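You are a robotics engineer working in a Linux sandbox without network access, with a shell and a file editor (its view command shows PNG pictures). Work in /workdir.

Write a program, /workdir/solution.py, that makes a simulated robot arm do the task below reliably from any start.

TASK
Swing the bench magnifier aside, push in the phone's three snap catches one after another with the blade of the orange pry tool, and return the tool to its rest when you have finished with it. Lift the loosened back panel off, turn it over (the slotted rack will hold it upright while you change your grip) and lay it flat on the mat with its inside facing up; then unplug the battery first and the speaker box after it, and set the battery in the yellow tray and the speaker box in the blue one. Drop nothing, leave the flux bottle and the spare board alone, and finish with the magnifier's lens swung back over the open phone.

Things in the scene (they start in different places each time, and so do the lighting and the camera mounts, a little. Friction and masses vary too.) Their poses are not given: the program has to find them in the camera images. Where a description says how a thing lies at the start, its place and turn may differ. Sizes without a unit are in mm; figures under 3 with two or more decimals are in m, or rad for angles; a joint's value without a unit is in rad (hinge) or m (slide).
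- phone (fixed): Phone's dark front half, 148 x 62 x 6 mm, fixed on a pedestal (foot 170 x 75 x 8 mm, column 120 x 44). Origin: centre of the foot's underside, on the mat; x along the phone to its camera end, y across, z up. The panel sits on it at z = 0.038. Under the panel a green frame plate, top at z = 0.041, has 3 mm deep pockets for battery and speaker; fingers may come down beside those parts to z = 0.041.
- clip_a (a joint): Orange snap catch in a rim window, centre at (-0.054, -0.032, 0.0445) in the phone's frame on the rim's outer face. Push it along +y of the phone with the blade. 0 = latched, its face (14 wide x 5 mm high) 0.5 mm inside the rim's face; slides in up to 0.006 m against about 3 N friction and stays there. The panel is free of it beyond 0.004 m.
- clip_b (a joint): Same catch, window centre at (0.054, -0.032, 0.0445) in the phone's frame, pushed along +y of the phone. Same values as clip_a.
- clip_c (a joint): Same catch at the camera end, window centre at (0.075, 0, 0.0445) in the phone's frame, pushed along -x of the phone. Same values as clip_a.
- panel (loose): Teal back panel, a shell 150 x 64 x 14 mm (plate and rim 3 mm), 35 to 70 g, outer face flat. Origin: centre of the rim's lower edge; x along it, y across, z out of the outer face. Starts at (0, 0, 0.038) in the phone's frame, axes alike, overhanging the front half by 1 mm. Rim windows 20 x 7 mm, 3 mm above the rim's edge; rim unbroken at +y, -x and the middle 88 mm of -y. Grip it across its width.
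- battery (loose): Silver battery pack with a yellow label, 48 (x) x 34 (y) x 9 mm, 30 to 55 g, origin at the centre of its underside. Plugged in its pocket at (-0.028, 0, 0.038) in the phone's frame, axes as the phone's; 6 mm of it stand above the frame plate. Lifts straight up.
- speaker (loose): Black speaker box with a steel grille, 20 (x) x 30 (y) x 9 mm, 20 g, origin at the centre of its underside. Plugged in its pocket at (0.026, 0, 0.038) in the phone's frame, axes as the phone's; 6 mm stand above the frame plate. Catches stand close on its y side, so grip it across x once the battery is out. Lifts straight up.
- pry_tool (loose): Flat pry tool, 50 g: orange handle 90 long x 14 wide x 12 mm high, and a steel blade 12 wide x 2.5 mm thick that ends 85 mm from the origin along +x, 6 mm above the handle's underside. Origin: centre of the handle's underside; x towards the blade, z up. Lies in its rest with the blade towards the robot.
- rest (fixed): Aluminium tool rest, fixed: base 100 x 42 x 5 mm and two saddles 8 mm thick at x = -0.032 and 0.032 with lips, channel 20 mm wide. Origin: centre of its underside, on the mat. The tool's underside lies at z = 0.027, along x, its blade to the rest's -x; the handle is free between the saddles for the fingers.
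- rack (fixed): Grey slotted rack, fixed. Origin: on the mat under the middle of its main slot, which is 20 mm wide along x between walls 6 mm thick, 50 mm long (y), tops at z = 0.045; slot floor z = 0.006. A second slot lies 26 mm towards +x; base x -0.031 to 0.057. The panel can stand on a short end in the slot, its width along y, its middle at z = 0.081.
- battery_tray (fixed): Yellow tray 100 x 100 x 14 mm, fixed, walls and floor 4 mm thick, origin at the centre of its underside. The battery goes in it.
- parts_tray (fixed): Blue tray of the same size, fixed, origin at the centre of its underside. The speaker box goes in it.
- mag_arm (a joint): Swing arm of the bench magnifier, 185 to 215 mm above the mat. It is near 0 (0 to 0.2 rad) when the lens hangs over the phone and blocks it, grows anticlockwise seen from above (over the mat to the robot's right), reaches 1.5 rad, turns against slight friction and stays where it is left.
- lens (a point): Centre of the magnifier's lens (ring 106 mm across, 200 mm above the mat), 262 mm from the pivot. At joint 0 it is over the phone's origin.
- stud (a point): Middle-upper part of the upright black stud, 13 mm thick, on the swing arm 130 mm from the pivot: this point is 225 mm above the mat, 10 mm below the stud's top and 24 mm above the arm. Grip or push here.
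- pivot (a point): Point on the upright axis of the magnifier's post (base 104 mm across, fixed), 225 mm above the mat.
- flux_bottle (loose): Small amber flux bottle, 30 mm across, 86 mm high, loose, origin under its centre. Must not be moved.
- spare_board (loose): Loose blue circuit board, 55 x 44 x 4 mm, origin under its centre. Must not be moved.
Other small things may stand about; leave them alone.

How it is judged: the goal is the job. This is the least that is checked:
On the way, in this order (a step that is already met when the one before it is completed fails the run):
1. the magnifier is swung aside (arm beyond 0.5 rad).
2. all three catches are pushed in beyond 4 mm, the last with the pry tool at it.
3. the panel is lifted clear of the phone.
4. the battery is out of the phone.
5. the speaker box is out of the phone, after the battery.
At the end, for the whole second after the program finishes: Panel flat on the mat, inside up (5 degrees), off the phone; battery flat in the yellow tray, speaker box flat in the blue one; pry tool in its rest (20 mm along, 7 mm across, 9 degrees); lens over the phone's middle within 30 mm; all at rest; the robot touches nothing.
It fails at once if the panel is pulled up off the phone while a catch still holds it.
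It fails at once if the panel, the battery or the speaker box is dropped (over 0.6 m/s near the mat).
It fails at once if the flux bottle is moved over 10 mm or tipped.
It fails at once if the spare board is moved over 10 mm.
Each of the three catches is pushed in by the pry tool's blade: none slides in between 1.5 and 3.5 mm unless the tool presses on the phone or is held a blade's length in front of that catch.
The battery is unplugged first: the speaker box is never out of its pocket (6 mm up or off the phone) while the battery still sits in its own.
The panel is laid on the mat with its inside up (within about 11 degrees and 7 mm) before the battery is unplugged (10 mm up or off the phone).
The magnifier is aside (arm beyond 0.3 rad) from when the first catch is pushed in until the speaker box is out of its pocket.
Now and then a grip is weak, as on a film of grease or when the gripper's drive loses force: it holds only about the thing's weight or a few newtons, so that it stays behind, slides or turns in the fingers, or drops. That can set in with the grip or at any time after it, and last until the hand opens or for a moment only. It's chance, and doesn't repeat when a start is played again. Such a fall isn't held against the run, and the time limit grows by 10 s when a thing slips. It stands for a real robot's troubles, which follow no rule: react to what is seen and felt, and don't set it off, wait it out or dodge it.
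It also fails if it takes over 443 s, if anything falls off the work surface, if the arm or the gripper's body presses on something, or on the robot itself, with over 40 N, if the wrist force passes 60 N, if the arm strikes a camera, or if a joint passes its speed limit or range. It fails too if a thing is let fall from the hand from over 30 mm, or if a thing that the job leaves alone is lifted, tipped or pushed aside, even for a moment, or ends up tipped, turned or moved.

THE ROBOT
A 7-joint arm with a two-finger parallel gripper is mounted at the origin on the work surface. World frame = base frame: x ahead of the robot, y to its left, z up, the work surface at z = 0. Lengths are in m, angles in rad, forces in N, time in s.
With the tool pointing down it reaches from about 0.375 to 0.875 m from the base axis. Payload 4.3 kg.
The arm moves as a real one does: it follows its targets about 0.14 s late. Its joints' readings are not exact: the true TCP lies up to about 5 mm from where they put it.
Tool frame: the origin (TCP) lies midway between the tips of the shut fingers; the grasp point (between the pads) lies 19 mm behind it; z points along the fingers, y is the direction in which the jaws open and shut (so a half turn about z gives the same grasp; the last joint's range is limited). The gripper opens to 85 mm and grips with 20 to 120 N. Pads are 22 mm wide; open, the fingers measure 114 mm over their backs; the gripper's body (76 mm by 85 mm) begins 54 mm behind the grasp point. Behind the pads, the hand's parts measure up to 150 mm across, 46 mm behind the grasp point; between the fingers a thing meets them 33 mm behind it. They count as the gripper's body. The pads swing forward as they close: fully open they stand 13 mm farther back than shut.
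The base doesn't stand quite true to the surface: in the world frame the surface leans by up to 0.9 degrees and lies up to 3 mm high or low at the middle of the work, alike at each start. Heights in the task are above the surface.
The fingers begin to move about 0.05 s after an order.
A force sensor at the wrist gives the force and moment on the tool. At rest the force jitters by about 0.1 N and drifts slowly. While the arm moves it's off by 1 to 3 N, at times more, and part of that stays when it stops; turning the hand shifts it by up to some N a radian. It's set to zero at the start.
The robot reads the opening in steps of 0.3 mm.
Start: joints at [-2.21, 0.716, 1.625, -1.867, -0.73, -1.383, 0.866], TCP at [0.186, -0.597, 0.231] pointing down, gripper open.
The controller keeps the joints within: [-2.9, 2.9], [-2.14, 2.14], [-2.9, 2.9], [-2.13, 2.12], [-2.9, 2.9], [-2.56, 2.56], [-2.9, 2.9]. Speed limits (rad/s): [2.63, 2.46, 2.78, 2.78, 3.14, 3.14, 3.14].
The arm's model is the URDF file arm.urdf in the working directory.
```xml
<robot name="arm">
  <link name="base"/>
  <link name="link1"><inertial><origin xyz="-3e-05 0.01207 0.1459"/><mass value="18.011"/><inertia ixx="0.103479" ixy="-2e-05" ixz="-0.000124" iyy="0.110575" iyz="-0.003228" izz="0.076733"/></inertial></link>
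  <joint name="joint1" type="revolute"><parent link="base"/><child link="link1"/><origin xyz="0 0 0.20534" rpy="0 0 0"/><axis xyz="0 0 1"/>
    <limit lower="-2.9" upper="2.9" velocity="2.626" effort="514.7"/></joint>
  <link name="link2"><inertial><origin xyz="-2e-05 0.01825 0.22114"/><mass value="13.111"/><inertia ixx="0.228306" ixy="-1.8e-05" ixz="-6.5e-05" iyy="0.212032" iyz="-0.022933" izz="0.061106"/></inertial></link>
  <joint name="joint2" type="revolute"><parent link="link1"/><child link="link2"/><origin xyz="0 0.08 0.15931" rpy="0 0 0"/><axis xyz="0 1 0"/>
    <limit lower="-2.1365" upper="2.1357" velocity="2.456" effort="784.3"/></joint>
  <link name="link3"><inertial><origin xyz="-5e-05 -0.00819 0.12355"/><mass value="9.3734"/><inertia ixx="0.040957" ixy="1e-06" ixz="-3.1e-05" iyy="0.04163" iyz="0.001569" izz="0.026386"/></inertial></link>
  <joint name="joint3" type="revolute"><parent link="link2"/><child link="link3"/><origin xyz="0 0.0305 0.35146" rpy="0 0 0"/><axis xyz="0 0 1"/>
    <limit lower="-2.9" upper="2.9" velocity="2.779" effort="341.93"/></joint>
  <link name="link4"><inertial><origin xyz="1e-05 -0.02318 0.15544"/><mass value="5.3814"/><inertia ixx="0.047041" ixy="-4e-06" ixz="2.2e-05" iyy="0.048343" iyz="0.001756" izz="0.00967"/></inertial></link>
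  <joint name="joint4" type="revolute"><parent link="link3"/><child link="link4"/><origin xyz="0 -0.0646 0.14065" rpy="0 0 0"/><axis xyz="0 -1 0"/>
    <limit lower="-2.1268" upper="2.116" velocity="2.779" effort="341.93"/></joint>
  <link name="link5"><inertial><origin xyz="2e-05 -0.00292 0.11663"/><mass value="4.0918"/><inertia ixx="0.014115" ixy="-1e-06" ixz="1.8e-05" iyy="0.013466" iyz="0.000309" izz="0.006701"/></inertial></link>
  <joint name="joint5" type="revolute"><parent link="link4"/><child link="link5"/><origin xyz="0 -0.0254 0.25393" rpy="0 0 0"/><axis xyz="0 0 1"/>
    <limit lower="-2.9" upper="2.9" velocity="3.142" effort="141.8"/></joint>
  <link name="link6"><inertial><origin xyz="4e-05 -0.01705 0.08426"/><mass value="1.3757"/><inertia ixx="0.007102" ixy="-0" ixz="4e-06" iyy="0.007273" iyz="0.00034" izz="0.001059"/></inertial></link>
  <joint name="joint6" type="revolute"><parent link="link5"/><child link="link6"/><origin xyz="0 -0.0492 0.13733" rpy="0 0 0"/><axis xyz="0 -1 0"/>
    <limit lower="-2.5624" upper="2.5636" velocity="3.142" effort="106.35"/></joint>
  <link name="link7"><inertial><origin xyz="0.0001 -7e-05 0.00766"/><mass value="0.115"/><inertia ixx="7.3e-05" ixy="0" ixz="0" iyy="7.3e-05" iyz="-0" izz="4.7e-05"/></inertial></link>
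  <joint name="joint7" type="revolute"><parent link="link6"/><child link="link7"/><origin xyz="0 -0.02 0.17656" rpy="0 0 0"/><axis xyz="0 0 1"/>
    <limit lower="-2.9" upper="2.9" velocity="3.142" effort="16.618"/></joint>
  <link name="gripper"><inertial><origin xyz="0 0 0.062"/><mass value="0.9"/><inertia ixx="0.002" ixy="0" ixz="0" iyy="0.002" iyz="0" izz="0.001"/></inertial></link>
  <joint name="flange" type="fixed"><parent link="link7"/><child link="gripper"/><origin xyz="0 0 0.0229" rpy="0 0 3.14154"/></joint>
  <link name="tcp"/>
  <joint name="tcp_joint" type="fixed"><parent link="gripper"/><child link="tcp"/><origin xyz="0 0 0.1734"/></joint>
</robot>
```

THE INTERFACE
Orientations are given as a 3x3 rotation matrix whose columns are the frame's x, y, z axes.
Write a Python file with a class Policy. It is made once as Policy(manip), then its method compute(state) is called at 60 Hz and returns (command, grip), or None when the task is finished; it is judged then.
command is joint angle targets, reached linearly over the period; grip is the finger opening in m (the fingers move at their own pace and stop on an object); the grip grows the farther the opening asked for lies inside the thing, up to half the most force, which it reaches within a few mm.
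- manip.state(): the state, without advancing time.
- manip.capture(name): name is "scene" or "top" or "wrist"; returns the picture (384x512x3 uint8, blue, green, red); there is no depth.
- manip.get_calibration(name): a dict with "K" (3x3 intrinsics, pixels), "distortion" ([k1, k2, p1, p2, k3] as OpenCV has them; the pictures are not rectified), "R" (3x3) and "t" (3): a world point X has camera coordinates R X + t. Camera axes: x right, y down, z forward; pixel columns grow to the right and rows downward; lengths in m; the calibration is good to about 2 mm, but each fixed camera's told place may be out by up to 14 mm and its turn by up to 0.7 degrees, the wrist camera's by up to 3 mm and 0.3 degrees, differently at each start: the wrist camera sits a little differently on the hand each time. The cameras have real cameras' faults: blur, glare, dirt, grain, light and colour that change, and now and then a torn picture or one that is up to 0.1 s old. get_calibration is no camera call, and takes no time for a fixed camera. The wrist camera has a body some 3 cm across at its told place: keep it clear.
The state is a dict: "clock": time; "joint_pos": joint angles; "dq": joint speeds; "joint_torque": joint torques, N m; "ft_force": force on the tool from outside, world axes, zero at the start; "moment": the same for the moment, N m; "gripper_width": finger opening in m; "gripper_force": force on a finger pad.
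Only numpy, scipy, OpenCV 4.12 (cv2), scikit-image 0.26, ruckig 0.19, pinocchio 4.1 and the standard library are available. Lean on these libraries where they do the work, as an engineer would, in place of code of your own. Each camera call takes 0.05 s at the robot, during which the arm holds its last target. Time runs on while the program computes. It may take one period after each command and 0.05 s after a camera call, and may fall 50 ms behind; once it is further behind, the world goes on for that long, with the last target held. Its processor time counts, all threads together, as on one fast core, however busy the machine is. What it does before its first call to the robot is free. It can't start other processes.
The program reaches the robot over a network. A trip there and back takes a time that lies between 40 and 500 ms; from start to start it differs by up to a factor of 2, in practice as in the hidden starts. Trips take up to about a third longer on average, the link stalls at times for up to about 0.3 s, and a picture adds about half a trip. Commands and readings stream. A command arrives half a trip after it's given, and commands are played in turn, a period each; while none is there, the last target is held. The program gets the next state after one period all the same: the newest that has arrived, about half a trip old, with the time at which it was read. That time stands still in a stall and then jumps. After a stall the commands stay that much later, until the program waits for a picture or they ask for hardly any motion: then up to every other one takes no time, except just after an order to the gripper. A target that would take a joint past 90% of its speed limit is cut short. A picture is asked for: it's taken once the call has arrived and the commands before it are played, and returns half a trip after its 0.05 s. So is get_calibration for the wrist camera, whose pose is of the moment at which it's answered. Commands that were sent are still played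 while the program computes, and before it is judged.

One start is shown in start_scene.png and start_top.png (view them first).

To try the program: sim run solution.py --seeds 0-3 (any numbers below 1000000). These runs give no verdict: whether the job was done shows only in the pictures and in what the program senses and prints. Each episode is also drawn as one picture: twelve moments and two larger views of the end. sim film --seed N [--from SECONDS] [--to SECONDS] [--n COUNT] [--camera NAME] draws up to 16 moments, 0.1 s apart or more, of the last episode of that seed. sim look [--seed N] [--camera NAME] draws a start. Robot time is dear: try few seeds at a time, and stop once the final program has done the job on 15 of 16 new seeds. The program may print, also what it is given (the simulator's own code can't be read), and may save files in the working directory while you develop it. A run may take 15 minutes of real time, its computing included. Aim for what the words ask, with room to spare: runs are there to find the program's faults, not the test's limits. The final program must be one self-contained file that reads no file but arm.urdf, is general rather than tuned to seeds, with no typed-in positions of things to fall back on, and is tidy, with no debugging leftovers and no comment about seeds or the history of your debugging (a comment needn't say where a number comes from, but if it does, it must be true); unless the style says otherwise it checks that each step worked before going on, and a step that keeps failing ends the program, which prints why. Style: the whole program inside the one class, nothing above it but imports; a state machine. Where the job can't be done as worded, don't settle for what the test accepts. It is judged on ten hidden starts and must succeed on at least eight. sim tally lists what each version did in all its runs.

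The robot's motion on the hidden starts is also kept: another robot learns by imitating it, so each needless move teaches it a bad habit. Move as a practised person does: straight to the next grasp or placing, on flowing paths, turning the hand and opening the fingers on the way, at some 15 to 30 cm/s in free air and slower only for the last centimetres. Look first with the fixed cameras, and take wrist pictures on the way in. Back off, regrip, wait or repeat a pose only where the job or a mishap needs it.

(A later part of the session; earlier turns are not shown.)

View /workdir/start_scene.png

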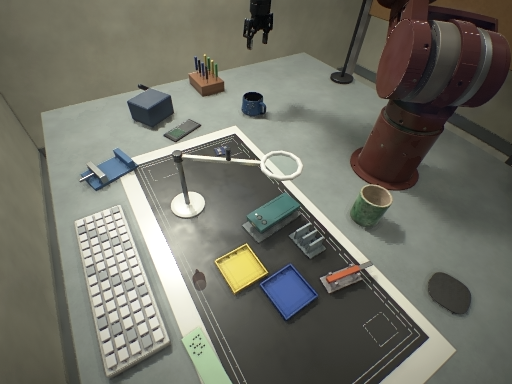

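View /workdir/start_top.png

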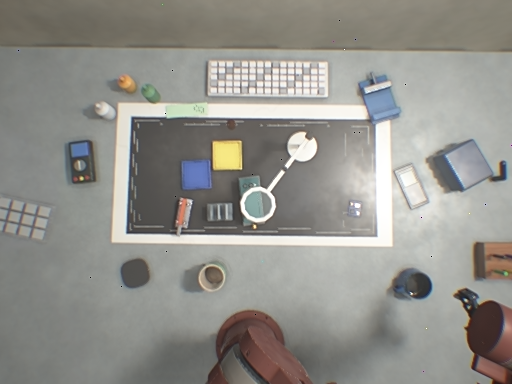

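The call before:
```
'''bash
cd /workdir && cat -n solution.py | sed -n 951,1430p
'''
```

```text
   951	
   952	    @staticmethod
   953	    def box(size, centre, bevel=0.0):
   954	        """Corners of a box given in mm, its edges cut off by bevel."""
   955	        signs = np.array(np.meshgrid(*[[-1, 1]] * 3)).reshape(3, -1).T
   956	        corners = [signs * (np.divide(size, 2) - bevel * (1 - axis)) for axis in np.eye(3)[:3 if bevel else 1]]
   957	        return (np.vstack(corners) + centre) / 1000
   958	
   959	    @staticmethod
   960	    def drum(radius, low, high, x=0):
   961	        """Points round the two ends of an upright cylinder given in mm."""
   962	        a = np.linspace(0, 2 * np.pi, 20, endpoint=False)
   963	        return np.vstack([np.c_[x + radius * np.cos(a), radius * np.sin(a), 0 * a + z] for z in (low, high)]) / 1000
   964	
   965	    @staticmethod
   966	    def project(camera, points):
   967	        p = points @ camera["R"].T.astype(points.dtype) + camera["t"].astype(points.dtype)
   968	        depth = np.maximum(p[..., 2], 0.01)
   969	        x, y = p[..., 0] / depth, p[..., 1] / depth
   970	        r2 = np.minimum(x * x + y * y, 2.5)
   971	        k, K = camera["distortion"].tolist(), camera["K"].tolist()
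   972	        bend = 1 + r2 * (k[0] + k[1] * r2)
   973	        return np.stack([x * bend * K[0][0] + K[0][2], y * bend * K[1][1] + K[1][2]], -1)
   974	
   975	    # ------------------------------------------------------------------ fixed cameras
   976	
   977	    def make_stencils(self):
   978	        """Per thing, filters that answer to its shape against its surroundings: [(yaw, filter)]."""
   979	        def stencils(inside, radius, degrees):
   980	            n = int(radius / self.CELL) + 5
   981	            x, y = np.meshgrid(*[(np.arange(4 * n + 2) - 2 * n - 0.5) * self.CELL / 2] * 2, indexing="ij")
   982	            result = []
   983	            for yaw in np.radians(degrees):
   984	                c, s = np.cos(yaw), np.sin(yaw)
   985	                body = np.uint8(inside(c * x + s * y, c * y - s * x))
   986	                ring = cv2.dilate(body, cv2.getStructuringElement(cv2.MORPH_ELLIPSE, (15, 15))) - body
   987	                fine = np.float32(body / body.sum() - ring / ring.sum())
   988	                result.append((yaw, 4 * cv2.resize(fine, None, fx=0.5, fy=0.5, interpolation=cv2.INTER_AREA)))
   989	            return result
   990	
   991	        def oblong(a, b):
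   992	            return lambda x, y: (abs(x) < a / 2) & (abs(y) < b / 2)
   993	
   994	        def walls(x, y):
   995	            return oblong(0.07, 0.05)(x, y) & (abs((x + 0.013) % 0.026 - 0.013) < 0.004)
   996	
   997	        return {
   998	            "tray": stencils(oblong(0.1, 0.1), 0.07, range(-40, 41, 10)),
   999	            "base": stencils(lambda x, y: np.hypot(x, y) < 0.052, 0.052, [0]),
  1000	            "ring": stencils(lambda x, y: abs(np.hypot(x, y) - 0.048) < 0.005, 0.053, [0]),
  1001	            "phone": stencils(oblong(0.15, 0.064), 0.082, range(-40, 41, 5)),
  1002	            "tool": stencils(oblong(0.09, 0.014), 0.046, range(140, 221, 5)),
  1003	            "rack": [(yaw, (a + b) / 2) for (yaw, a), (_, b) in zip(*(
  1004	                stencils(inside, 0.052, range(45, 136, 6)) for inside in (walls, oblong(0.085, 0.06))))],
  1005	            "bottle": stencils(lambda x, y: np.hypot(x, y) < 0.015, 0.015, [0]),
  1006	            "board": stencils(lambda x, y: np.hypot(x, y) < 0.028, 0.028, [0])}
  1007	
  1008	    def plan_view(self, picture, camera, z, shift=(0, 0)):
  1009	        """The picture laid out on the level z, and which cells of it the camera sees."""
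  1010	        x, y = self.grid_x[:, None] + np.float32(shift[0]), self.grid_y + np.float32(shift[1])
  1011	        uv = self.project(camera, np.stack(np.broadcast_arrays(x, y, np.float32(z)), -1))
  1012	        seen = cv2.inRange(uv, (1, 1), (picture.shape[1] - 2, picture.shape[0] - 2)) > 0
  1013	        return cv2.remap(picture, uv, None, cv2.INTER_LINEAR, borderMode=cv2.BORDER_REPLICATE), seen
  1014	
  1015	    def find_layout(self, pictures):
  1016	        """Rough poses of all the things from the two fixed cameras; False if one isn't found."""
  1017	        top, scene = (cv2.GaussianBlur(np.float32(pictures[name]), (0, 0), 0.7) for name in ("top", "scene"))
  1018	        grey = self.plan_view(top, self.cameras["top"], 0)[0] @ np.float32(self.WHITE)
  1019	
  1020	        # The mat is the dark field inside a white border.
  1021	        slopes = [cv2.Sobel(np.log(grey + 20), -1, dx, 1 - dx, ksize=5) for dx in (0, 1)]
  1022	        rows, columns = (np.tanh(s / np.percentile(abs(slopes[0]), 97)) for s in slopes)
  1023	        rows, half = rows.mean(1), len(self.grid_x) // 2
  1024	        i0, i1 = rows[:half].argmin(), half + rows[half:].argmax()
  1025	        columns, half = columns[i0:i1].mean(0), len(self.grid_y) // 2
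  1026	        j0, j1 = columns[:half].argmin(), half + columns[half:].argmax()
  1027	        mat = np.zeros(grey.shape, np.uint8)
  1028	        mat[i0:i1, j0:j1] = 1
  1029	
  1030	        # The two cameras' errors differ: slide the scene camera's view on to the top camera's.
  1031	        def detail(image):
  1032	            band = cv2.GaussianBlur(image, (0, 0), 1) - cv2.GaussianBlur(image, (0, 0), 4)
  1033	            return np.tanh(band / (2 * abs(band).mean()))
  1034	
  1035	        other, seen = self.plan_view(scene, self.cameras["scene"], 0)
  1036	        match = cv2.matchTemplate(np.pad(detail(other @ np.float32(self.WHITE)) * seen, 16),
  1037	                                  detail(grey) * cv2.dilate(mat, np.ones((35, 35), np.uint8)), cv2.TM_CCORR)
  1038	        shift = (np.array(np.unravel_index(match.argmax(), match.shape)) - 16) * self.CELL
  1039	
  1040	        crop = np.s_[max(i0 - 8, 0):i1 + 8, max(j0 - 8, 0):j1 + 8]
  1041	        x, y = (a[crop] for a in np.meshgrid(self.grid_x, self.grid_y, indexing="ij"))
  1042	        inset = cv2.distanceTransform(mat, cv2.DIST_C, 3)[crop] * self.CELL
  1043	        free, scores = inset > 0, []
  1044	
  1045	        def both(z):
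  1046	            first = self.plan_view(top, self.cameras["top"], z)[0]
  1047	            second, seen = self.plan_view(scene, self.cameras["scene"], z, shift)
  1048	            return np.stack([first[crop], np.where(seen[..., None], second, first)[crop]]).transpose(3, 0, 1, 2)
  1049	
  1050	        def stand_out(planes):
  1051	            return np.maximum(planes - np.median(planes[..., ::3, ::3], (-2, -1), keepdims=True), 0)
  1052	
  1053	        def either(planes):
  1054	            """Glare or the magnifier may hide a colour from one of the cameras."""
  1055	            planes = stand_out(planes)
  1056	            return (planes.max(0) + planes.mean(0)) / 2
  1057	
  1058	        def away(pose):
  1059	            return np.hypot(x - pose[0, 3], y - pose[1, 3])
  1060	
  1061	        def search(stencil, plane, takes, where=True):
  1062	            rows, columns = (np.flatnonzero((free & where).any(axis)) for axis in (1, 0))
  1063	            if not len(rows):
  1064	                scores.append(0)
  1065	                return np.eye(4)
  1066	            edge = len(self.stencils[stencil][0][1]) // 2
  1067	            part = np.s_[max(rows[0] - edge, 0):rows[-1] + edge, max(columns[0] - edge, 0):columns[-1] + edge]
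  1068	            answers = np.array([cv2.filter2D(plane[part], -1, f) for _, f in self.stencils[stencil]]) * (free & where)[part]
  1069	            k, i, j = np.unravel_index(answers.argmax(), answers.shape)
  1070	            scores.append(answers[k, i, j])
  1071	            pose = self.frame(x[part][i, j], y[part][i, j], 0, self.stencils[stencil][k][0])
  1072	            free[away(pose) < takes] = False
  1073	            return pose
  1074	
  1075	        b, g, r = low = both(0.01)
  1076	        blue = either(b - (r + g) / 2)
  1077	        found = {"yellow tray": search("tray", either(np.minimum(r, g) - b), 0.085),
  1078	                 "blue tray": search("tray", blue, 0.085)}
  1079	        pivot = search("base", stand_out(low.min(0)).min(0), 0.08)
  1080	        lens = search("ring", stand_out(self.plan_view(top, self.cameras["top"], 0.2)[0][crop].min(2)), 0,
  1081	                      abs(away(pivot) - 0.262) < 0.02)
  1082	        found["magnifier"] = self.frame(*pivot[:3, 3], np.arctan2(*(lens - pivot)[1::-1, 3]))
  1083	        b, g, r = high = both(0.042)
  1084	        found["phone"] = search("phone", stand_out(np.minimum(g, b) - r).max(0), 0.095,
  1085	                                (away(lens) < 0.075) & (abs(away(pivot) - 0.262) < 0.015))
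  1086	        orange = either(r - g - 0.5 * np.maximum(2 * g - b - r, 0))
  1087	        found["tool"] = search("tool", orange, 0.055)
  1088	        found["bottle"] = search("bottle", orange, 0.03)
  1089	        grey = [view - cv2.medianBlur(np.uint8(view), 51) for view in high.mean(0)]
  1090	        grey = 40 * np.tanh(np.maximum(0.7 * grey[0] + 0.3 * grey[1], 0) / 40) * (inset > 0)
  1091	        found["rack"] = search("rack", grey, 0.075, (inset > 0.02) & (away(found["tool"]) > 0.08) & (away(lens) > 0.08))
  1092	        found["board"] = search("board", blue * (inset > 0.02), 0.04, (inset > 0.035) & (away(found["phone"]) > 0.125))
  1093	        found["tool"] = found["rest"] = found["tool"] @ self.frame(z=0.027)
  1094	        self.surveyed = {name: self.frame(*shift / 2) @ pose for name, pose in found.items()}
  1095	        self.poses = dict(self.surveyed)
  1096	        self.seat_parts()
  1097	        self.mat = np.r_[self.grid_x[[i0, i1]] + shift[0] / 2, self.grid_y[[j0, j1]] + shift[1] / 2]
  1098	        return min(scores) > 2
  1099	
  1100	    # ------------------------------------------------------------------ wrist camera
  1101	
  1102	    def make_shapes(self):
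  1103	        """Per thing, convex parts whose outlines are edges of a colour: [(corners, colour)]."""
  1104	        return {
  1105	            "hand": [(np.vstack([self.HAND_EDGES[::-1, ::-1] * [1, -1, 1], self.HAND_EDGES]), self.DARK)],
  1106	            "magnifier": [(self.drum(52, 0, 12), self.WHITE), (self.drum(6.5, 201, 235, 130), self.DARK)]
  1107	            + [(np.array([[[a, y, 201], [b, y, 201]] for a, b, y in ((x0, x1, 6), (x1, x0, -6))]) / 1000, self.WHITE)
  1108	               for x0, x1 in ((45, 120), (160, 205))],
  1109	            "phone": [(self.box((150, 64, 14), (0, 0, 45), 0.6), self.TEAL)],
  1110	            "panel": [(self.box((150, 64, 14), (0, 0, 7), 0.6), self.DIM_TEAL)],
  1111	            "bottle": [(np.vstack([self.drum(15, 0, 42), self.drum(7, 50, 55)]), self.ORANGE)],
  1112	            "tool": [(self.box((90, 14, 12), (0, 0, 6), 1.2), self.ORANGE)],
  1113	            "battery": [(self.box((31, 25.5, 0), (0, 0, 9.2)), self.YELLOW), (self.box((48, 34, 0), (0, 0, 9)), self.SILVER)],
  1114	            "speaker": [(self.box((11.5, 21, 0), (0, 0, 9.2)), self.WHITE)],
  1115	            "battery's underside": [(self.box((48, 34, 0), (0, 0, 9)), self.SILVER)],
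  1116	            "speaker's underside": [(self.box((21, 31, 9), (0, 0, 4.5), 0.5), self.DARK)],
  1117	            "yellow tray": [(self.box((100, 100, 14), (0, 0, 7)), self.YELLOW)],
  1118	            "blue tray": [(self.box((100, 100, 14), (0, 0, 7)), self.BLUE)],
  1119	            "rack": [(self.box((6, 50, 0), (x, 0, 45)), self.WHITE) for x in (-26, 0, 26)]
  1120	            + [(self.box((88, 60, 6), (0, 0, 3)), self.WHITE)]}
  1121	
  1122	    def make_view(self, picture, hand, opening=None):
  1123	        """A wrist picture in linear light with its camera's pose, and what the hand leaves open."""
  1124	        centre = self.wrist["K"][:2, 2]
  1125	        planes = [cv2.warpAffine(p, np.c_[np.eye(2) * (1 + s), -s * centre], p.shape[::-1], borderMode=cv2.BORDER_REPLICATE)
  1126	                  for p, s in zip(cv2.split(cv2.LUT(picture, self.linear)), self.FRINGE)]
  1127	        inverse = np.linalg.inv(hand @ self.mount)
  1128	        view = {**self.wrist, "R": inverse[:3, :3], "t": inverse[:3, 3], "hand": hand,
  1129	                "image": cv2.GaussianBlur(cv2.merge(planes), (0, 0), 0.8), "open": np.zeros(picture.shape[:2], np.uint8)}
  1130	        view["open"][4:-4, 5:-5] = 255
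  1131	        if opening is not None:
  1132	            y, z = opening / 2, -self.setback(opening)
  1133	            pad = ((y - 0.002, z), (y + 0.008, z), (y + 0.016, z - 0.012), (y - 0.002, z - 0.04), (y + 0.016, z - 0.04))
  1134	            links = ((y, z - 0.042), (y + 0.032, z - 0.05), (0.075, -0.1), (0.004, -0.1))
  1135	            palm = ((0, -0.07), (0.05, -0.07), (0, -0.1), (0.05, -0.1))
  1136	            for side in (-1, 1):
  1137	                for profile, xs in ((pad, (-0.012, 0.012)), (links, (-0.019, 0.016)), (palm, (-0.02, 0.009))):
  1138	                    corners = self.apply(hand, [[x, side * b, c] for x in xs for b, c in profile])
  1139	                    cv2.fillConvexPoly(view["open"], cv2.convexHull(np.int32(self.project(view, corners))), 0)
  1140	        return view
  1141	
  1142	    def calibrate_mount(self, picture):
  1143	        """Corrects the wrist camera's told place by where it sees the open fingers."""
  1144	        view, sigma = self.make_view(picture, np.eye(4)), [0.002] * 3 + [0.003] * 3
  1145	        rough, _ = self.fit(self.shapes["hand"], np.eye(4), view, sigma)
  1146	        pose, quality = self.fit(self.shapes["hand"], rough, view, sigma, prior=np.eye(4))
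  1147	        if quality > 0.7:
  1148	            self.mount = np.linalg.inv(pose) @ self.mount
  1149	        return quality > 0.7
  1150	
  1151	    def locate(self, name, view, span, turn, least=0.45):
  1152	        """Measures a thing that stands level near where it is expected; False if it isn't seen."""
  1153	        shape, expected = self.shapes[name], self.poses[name]
  1154	        turned = self.turned(expected, (0, 0, 1), expected[:3, 3], turn, 0.0035 / abs(np.vstack(
  1155	            [corners.reshape(-1, 3) for corners, _ in shape])[:, :2]).max())
  1156	        pose, quality = self.fit(shape, self.sweep(shape, view, turned, np.eye(3)[:2], span)[0], view, self.LEVEL)
  1157	        if quality < least:
  1158	            return False
  1159	        self.poses[name] = self.frame(*pose[:2, 3], expected[2, 3], self.yaw(pose))
  1160	        # What the fixed cameras got wrong here, they got wrong nearby too.
  1161	        self.sighted[name] = (pose - self.surveyed[name])[:2, 3]
  1162	        for other in self.surveyed.keys() - self.sighted.keys():
  1163	            weights = [(np.linalg.norm((self.surveyed[other] - self.surveyed[n])[:2, 3]) + 0.05) ** -2 for n in self.sighted]
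  1164	            self.poses[other] = self.frame(*np.average(list(self.sighted.values()), 0, weights)) @ self.surveyed[other]
  1165	        if self.catches_left:
  1166	            self.seat_parts()
  1167	        return True
  1168	
  1169	    def seat_parts(self):
  1170	        for name, x in self.SEATS.items():
< truncated lines 221-267 >
... 0.8), (1.35,)))
  1218	        hue = inner - inner.mean(1, keepdims=True)
  1219	        if colour in (self.WHITE, self.SILVER, self.DARK):
  1220	            grey = abs(hue).mean() < 0.2 * inner.mean()
  1221	            darkest, brightest = np.percentile(inner.mean(1), (15, 85))
  1222	            if face == "speaker":
  1223	                return grey and np.median(inner) > 1.3 * np.percentile(rim.mean(1), 90)
  1224	            return grey and brightest < 2 * darkest and (colour != self.DARK or np.median(inner) < 1.2 * np.median(rim))
  1225	        if face == "panel" and (abs(np.linalg.inv(pose) @ self.poses["battery"])[:2, 3] < (0.06, 0.02)).all():
  1226	            if self.looks_right("battery", self.poses["battery"], view):
  1227	                return False  # the open phone has the panel's outline, and nearly its colour
  1228	        return np.mean(hue @ colour > 0.8 * np.linalg.norm(hue, axis=1) * np.linalg.norm(colour)) > 0.3
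  1229	
  1230	    def inside_up(self, panel, view):
  1231	        """Whether the panel at a pose shows the copper sheet of its inside; as last known if glare hides its colours."""
  1232	        light = self.light(view, panel, np.mgrid[-0.035:0.035:15j, -0.01:0.01:3j, 0.007:1].reshape(3, -1).T)
  1233	        copper, teal = (np.mean(light @ colour > 0.12 * light.mean(1)) for colour in (self.ORANGE, self.TEAL))
  1234	        return copper > 0.2 or (teal < 0.7 and self.poses["panel"][2, 2] < 0)
  1235	
  1236	    def find(self, name, view):
  1237	        """Searches a wrist picture for a thing that may lie anyhow, and notes its pose; returns the fit's quality."""
  1238	        shape, last = self.shapes[name], self.poses[name]
  1239	        home = self.tool_home if name == "tool" else self.poses["phone"] @ self.frame(self.SEATS[name], 0, 0.038)
  1240	        start = self.sweep(shape, view, [home], home[:3, :1].T, 0.03)[0] if name == "tool" else home
  1241	        pose, quality = self.fit(shape, start, view, self.LEVEL)
  1242	        slack = (0.03, 0.005) if name == "tool" else (0.003, 0.003)
  1243	        at_home = (abs(np.linalg.inv(home) @ pose)[:2, 3] < slack).all()
  1244	        results = [(quality * (at_home and self.looks_right(name, pose, view)), self.frame(*pose[:2, 3], home[2, 3], self.yaw(pose)), True)]
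  1245	        if name == "panel":
  1246	            for side in (1, -1):
  1247	                facing = 1 if last[:3, 2] @ self.poses["rack"][:3, 0] > 0 else -1
  1248	                pose, quality = self.fit_standing(self.slot(side, facing, 1), view)
  1249	                results.append((quality, pose, True))
  1250	        if not self.standing(last):
  1251	            upright = last if last[2, 2] > 0 else self.flipped(name, last)
  1252	            results += [result for result in self.resting_fits(name, name, upright, view) if self.looks_right(name, result[1], view)]
  1253	        for face, worth in ((name, 1), (f"{name}'s underside", 0.9)):
  1254	            if face in self.shapes and max(result[0] for result in results) < (0.82 if face == name else 0.7):
  1255	                results += [(worth * quality, pose, flat) for start in self.candidates(name, face, view)
  1256	                            for quality, pose, flat in self.resting_fits(name, face, start, view) if self.looks_right(face, pose, view)]
  1257	        quality, pose, self.sure = max(results, key=lambda result: result[0] + 0.14 * (result[2] and name != "panel"))
  1258	        if name == "panel" and not self.standing(pose) and self.inside_up(pose, view):
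  1259	            pose = self.flipped(name, pose)
  1260	        if name == "tool" and pose is not results[0][1]:
  1261	            pose = max(pose, pose @ self.frame(yaw=np.pi), key=lambda end: self.blade_edges(end, view))
  1262	        if quality > 0.55:
  1263	            self.poses[name] = pose
  1264	        return quality
  1265	
  1266	    def candidates(self, name, face, view):
  1267	        """Rough level poses, low and high, at which a picture may show a face of a thing."""
  1268	        x, y = self.apply(view["hand"], [0.045, 0, 0])[:2]
  1269	        for z in (0.003, 0.04):
  1270	            turned = self.turned(self.frame(x, y, z), (0, 0, 1), (x, y, z), np.pi / 2, 0.01 / np.hypot(*self.SIZES[name][:2]))
  1271	            starts = []
  1272	            for start in self.sweep(self.shapes[face], view, turned, np.eye(3)[:2], 0.12, 0.003):
  1273	                if all(np.linalg.norm((start - other)[:2, 3]) > 0.015 for other in starts) and self.looks_right(face, start, view):
  1274	                    starts.append(start)
  1275	            yield from starts[:3]
  1276	
  1277	    def resting_fits(self, name, face, start, view):
  1278	        """Fits of a thing seen roughly at a pose, flat or aslant: [(quality, pose, whether flat)]."""
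  1279	        shape, results = self.shapes[face], []
  1280	        for pose in self.grounded(name, self.frame(*start[:3, 3], self.yaw(start)), view):
  1281	            flat, quality = self.fit(shape, pose, view, self.LEVEL)
  1282	            results.append((quality, self.frame(*flat[:2, 3], pose[2, 3], self.yaw(flat)), True))
  1283	        for reaches in (self.REACHES, self.FAR_REACHES):
  1284	            rough, _ = self.fit(shape, start, view, self.LOOSE, own=True, reaches=reaches)
  1285	            # Only the panel is large enough for its size in the picture to tell its height.
  1286	            for pose in [rough] if name == "panel" else self.grounded(name, rough, view):
  1287	                pose, quality = self.fit(shape, pose, view, self.LEANING, own=True)
  1288	                lowest = self.underside(name, pose)[:, 2].min()
  1289	                fallen_flat = self.underside(name, self.frame(*pose[:2, 3], lowest + 0.006, self.yaw(pose)))
  1290	                if lowest > -0.008 and self.distance(fallen_flat, self.obstacles(name)).min() < 0.004:
  1291	                    results.append((quality - 0.08, pose, False))  # there is something to lean on
  1292	        return results
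  1293	
  1294	    def grounded(self, name, pose, view):
  1295	        """A pose slid along the line of sight to each place where the thing would rest on something."""
  1296	        under, sight = self.underside(name, pose), pose[:3, 3] + view["R"].T @ view["t"]
  1297	        shifts = (np.arange(0, 0.053, 0.001) - under[:, 2].min())[:, None] * sight / sight[2]
  1298	        boxes = self.obstacles(name, "surroundings")
  1299	        above, below = (self.distance(under + shifts[:, None] + (0, 0, z), boxes).min(1) for z in (0.0005, -0.0005))
  1300	        below[0] = -1  # the mat
  1301	        return [self.frame(*shift) @ pose for shift in shifts[(above > 0) & (below < 0)]]
  1302	
  1303	    def flipped(self, name, pose):
  1304	        """The pose of a thing turned over in its place."""
  1305	        return pose @ self.frame(z=self.SIZES[name][2]) @ np.diag([1, -1, -1, 1])
  1306	
  1307	    def underside(self, name, pose):
  1308	        a, b, _ = np.divide(self.SIZES[name], 2) - 0.002
  1309	        return self.apply(pose, [[x, y, 0] for x in np.arange(-a, a + 1e-4, 0.004) for y in (-b, 0, b)])
  1310	
  1311	    def blade_edges(self, tool, view):
  1312	        """How strong the edges are where the tool's blade should be."""
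  1313	        blade = [(self.box((36, 12, 0), (67, 0, 7)), self.WHITE)]
  1314	        points, normals, _ = self.outline(blade, tool, view, 2)
  1315	        uv = self.project(view, points)
  1316	        strengths = [self.find_edges(view, uv, normals, np.tile(c, (len(uv), 1)), 2)[1] for c in (self.WHITE, self.DARK)]
  1317	        return np.median(np.maximum(*strengths))
  1318	
  1319	    def turned(self, pose, axis, centre, span, step):
  1320	        """A pose turned about a line by steps of up to span either way."""
  1321	        count = int(span / step + 0.5)
  1322	        about = self.frame(*centre)
  1323	        return [self.nudge(about, np.r_[0, 0, 0, np.multiply(axis, k * step)]) @ np.linalg.inv(about) @ pose
  1324	                for k in range(-count, count + 1)]
  1325	
  1326	    @staticmethod
  1327	    def sample(image, uv):
  1328	        return cv2.remap(image, np.float32(uv), None, cv2.INTER_LINEAR)
  1329	
  1330	    def light(self, view, pose, points):
  1331	        """The picture's colours at points of a thing."""
  1332	        return self.sample(view["image"], self.project(view, self.apply(pose, points))[None])[0] + 0.1
  1333	
  1334	    def outline(self, shape, pose, view, spacing, most=300):
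  1335	        """Points on a shape's outline, their outward normals in the picture, and their parts."""
  1336	        points, normals, parts = [], [], []
  1337	        for part, (corners, _) in enumerate(shape):
  1338	            ends = corners
  1339	            if corners.ndim == 2:
  1340	                hull = cv2.convexHull(np.float32(self.project(view, self.apply(pose, corners))), returnPoints=False).ravel()
  1341	                ends = np.stack([corners[hull], corners[np.roll(hull, -1)]], 1)
  1342	            uv = self.project(view, self.apply(pose, ends))
  1343	            run = uv[:, 1] - uv[:, 0]
  1344	            length = np.hypot(*run.T) + 1e-9
  1345	            total = np.cumsum(length)
  1346	            count = int(np.clip(total[-1] / spacing, 8, most))
  1347	            s = (np.arange(count) + 0.5) * total[-1] / count
  1348	            k = np.searchsorted(total, s)
  1349	            points.append(ends[k, 1] + ((total[k] - s) / length[k])[:, None] * (ends[k, 0] - ends[k, 1]))
  1350	            normals.append((run[:, ::-1] * [1, -1] / length[:, None])[k])
  1351	            parts.append(np.full(len(k), part))
  1352	        return self.apply(pose, np.concatenate(points)), np.concatenate(normals), np.concatenate(parts)
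  1353	
  1354	    def sweep(self, shape, view, poses, axes, span, step=0.002):
  1355	        """Shifts each pose along the axes to where its outline lies on the most edges; the best first."""
  1356	        steps = np.arange(-round(span / step), round(span / step) + 1) * step
  1357	        shifts = np.float32(np.array(np.meshgrid(*[steps] * len(axes))).reshape(len(axes), -1).T @ axes)
  1358	        soft = cv2.GaussianBlur(cv2.sqrt(255 * view["image"]), (0, 0), 1.3)
  1359	        slopes = {}
  1360	        for colour in {colour for _, colour in shape}:
  1361	            plane = cv2.transform(soft, np.float32([colour]))
  1362	            gx, gy = (cv2.Sobel(plane, -1, dx, 1 - dx, scale=1 / 8) for dx in (1, 0))
  1363	            scale = (view["open"] > 0) / (cv2.magnitude(gx, gy) + 2)
  1364	            slopes[colour] = gx * scale, gy * scale
  1365	        results = []
  1366	        for pose in poses:
  1367	            points, normals, parts = self.outline(shape, pose, view, 8, most=70)
  1368	            uv, normals = self.project(view, np.float32(points) + shifts[:, None]), np.float32(normals)
  1369	            score = np.zeros(len(shifts))
  1370	            for part in np.unique(parts):
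  1371	                mine = parts == part
  1372	                slope = sum(self.sample(g, uv[:, mine]) * n for g, n in zip(slopes[shape[part][1]], normals[mine].T))
  1373	                score += (np.minimum(slope, 0) ** 2).sum(1) / len(points)
  1374	            results.append((score.max(), self.frame(*shifts[score.argmax()]) @ pose))
  1375	        return [pose for _, pose in sorted(results, key=lambda result: -result[0])]
  1376	
  1377	    def fit(self, shape, pose, view, sigma, prior=None, own=False, reaches=REACHES):
  1378	        """Pulls a shape's outline on to the picture's edges.
  1379	
  1380	        sigma says how far the pose may stray from the prior, along and about the base axes or
  1381	        its own. Bright things bloom, so each part's outline may also swell or shrink a little.
  1382	        Returns the pose and the share of the outline that lies on an edge.
  1383	        """
  1384	        prior = pose if prior is None else prior
  1385	        colours = np.array([colour for _, colour in shape])
  1386	        axes = np.kron(np.eye(2), prior[:3, :3] if own else np.eye(3))
  1387	        stiffness = np.eye(6 + len(shape)) / 0.5 ** 2
  1388	        stiffness[:6, :6] = axes / np.square(sigma) @ axes.T
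  1389	        swell = np.zeros(len(shape))
  1390	        for reach in reaches:
  1391	            points, normals, parts = self.outline(shape, pose, view, 3)
  1392	            uv = self.project(view, points)
  1393	            shown = self.sample(view["open"], uv[None])[0] > 250
  1394	            error, strength = self.find_edges(view, uv + normals * swell[parts, None], normals, colours[parts], reach)
  1395	            error += swell[parts]
  1396	            weight = shown * (strength > 1.2) * np.minimum(strength / 5, 1)
  1397	            shift = np.stack([((self.project(view, points + 1e-4 * e) - uv) * normals).sum(1) / 1e-4 for e in np.eye(3)], 1)
  1398	            J = np.c_[shift, np.cross(points - pose[:3, 3], shift), parts[:, None] == np.arange(len(shape))]
  1399	            pull = stiffness @ np.r_[prior[:3, 3] - pose[:3, 3], pin.log3(prior[:3, :3] @ pose[:3, :3].T), 0 * swell]
  1400	            change = np.r_[np.zeros(6), swell]
  1401	            for _ in range(4):
  1402	                w = 0.5 * weight / (1 + (5 * (error - J @ change) / reach) ** 2)
  1403	                change = np.linalg.solve(J.T @ (J * w[:, None]) + stiffness, J.T @ (w * error) + pull)
  1404	            pose, swell = self.nudge(pose, change), change[6:]
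  1405	        on_edge = (weight > 0) & (abs(error - J @ change) < 1.2)
  1406	        return pose, on_edge.sum() / max(shown.sum(), 0.3 * len(points), 1)
  1407	
  1408	    def find_edges(self, view, uv, normals, colours, reach):
  1409	        """Along each normal, the distance to where the colour falls off, and how sharply it does."""
  1410	        steps = np.arange(-reach - 1, reach + 1.01, 0.5)
  1411	        lines = uv[:, None] + steps[:, None] * normals[:, None]
  1412	        along = (normals[:, ::-1] * [-1, 1])[:, None]
  1413	        light = sum(self.sample(view["image"], lines + k * along) for k in (-1, 0, 1)) / 3
  1414	        profile = np.einsum("nsc,nc->ns", light, colours)
  1415	        fall, steps = (profile[:, :-4] - profile[:, 4:]) / 2, steps[2:-2]
  1416	        rows = np.arange(len(uv))
  1417	        k = (fall * np.exp(-0.5 * (steps / reach) ** 2)).argmax(1)
  1418	        for _ in range(2):
  1419	            k = np.clip(k, 1, len(steps) - 2)
  1420	            k += np.argmax([fall[rows, k - 1], fall[rows, k], fall[rows, k + 1]], 0) - 1
  1421	        peaked = (k > 0) & (k < len(steps) - 1)
  1422	        k = np.clip(k, 1, len(steps) - 2)
  1423	        a, b, c = fall[rows, k - 1], fall[rows, k], fall[rows, k + 1]
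  1424	        distance = steps[k] + np.clip(0.25 * (a - c) / np.minimum(a - 2 * b + c, -1e-6), -0.5, 0.5)
  1425	        return distance, peaked * b * 7.3 / np.sqrt(light[rows, k + 2].mean(1) + 3)
```

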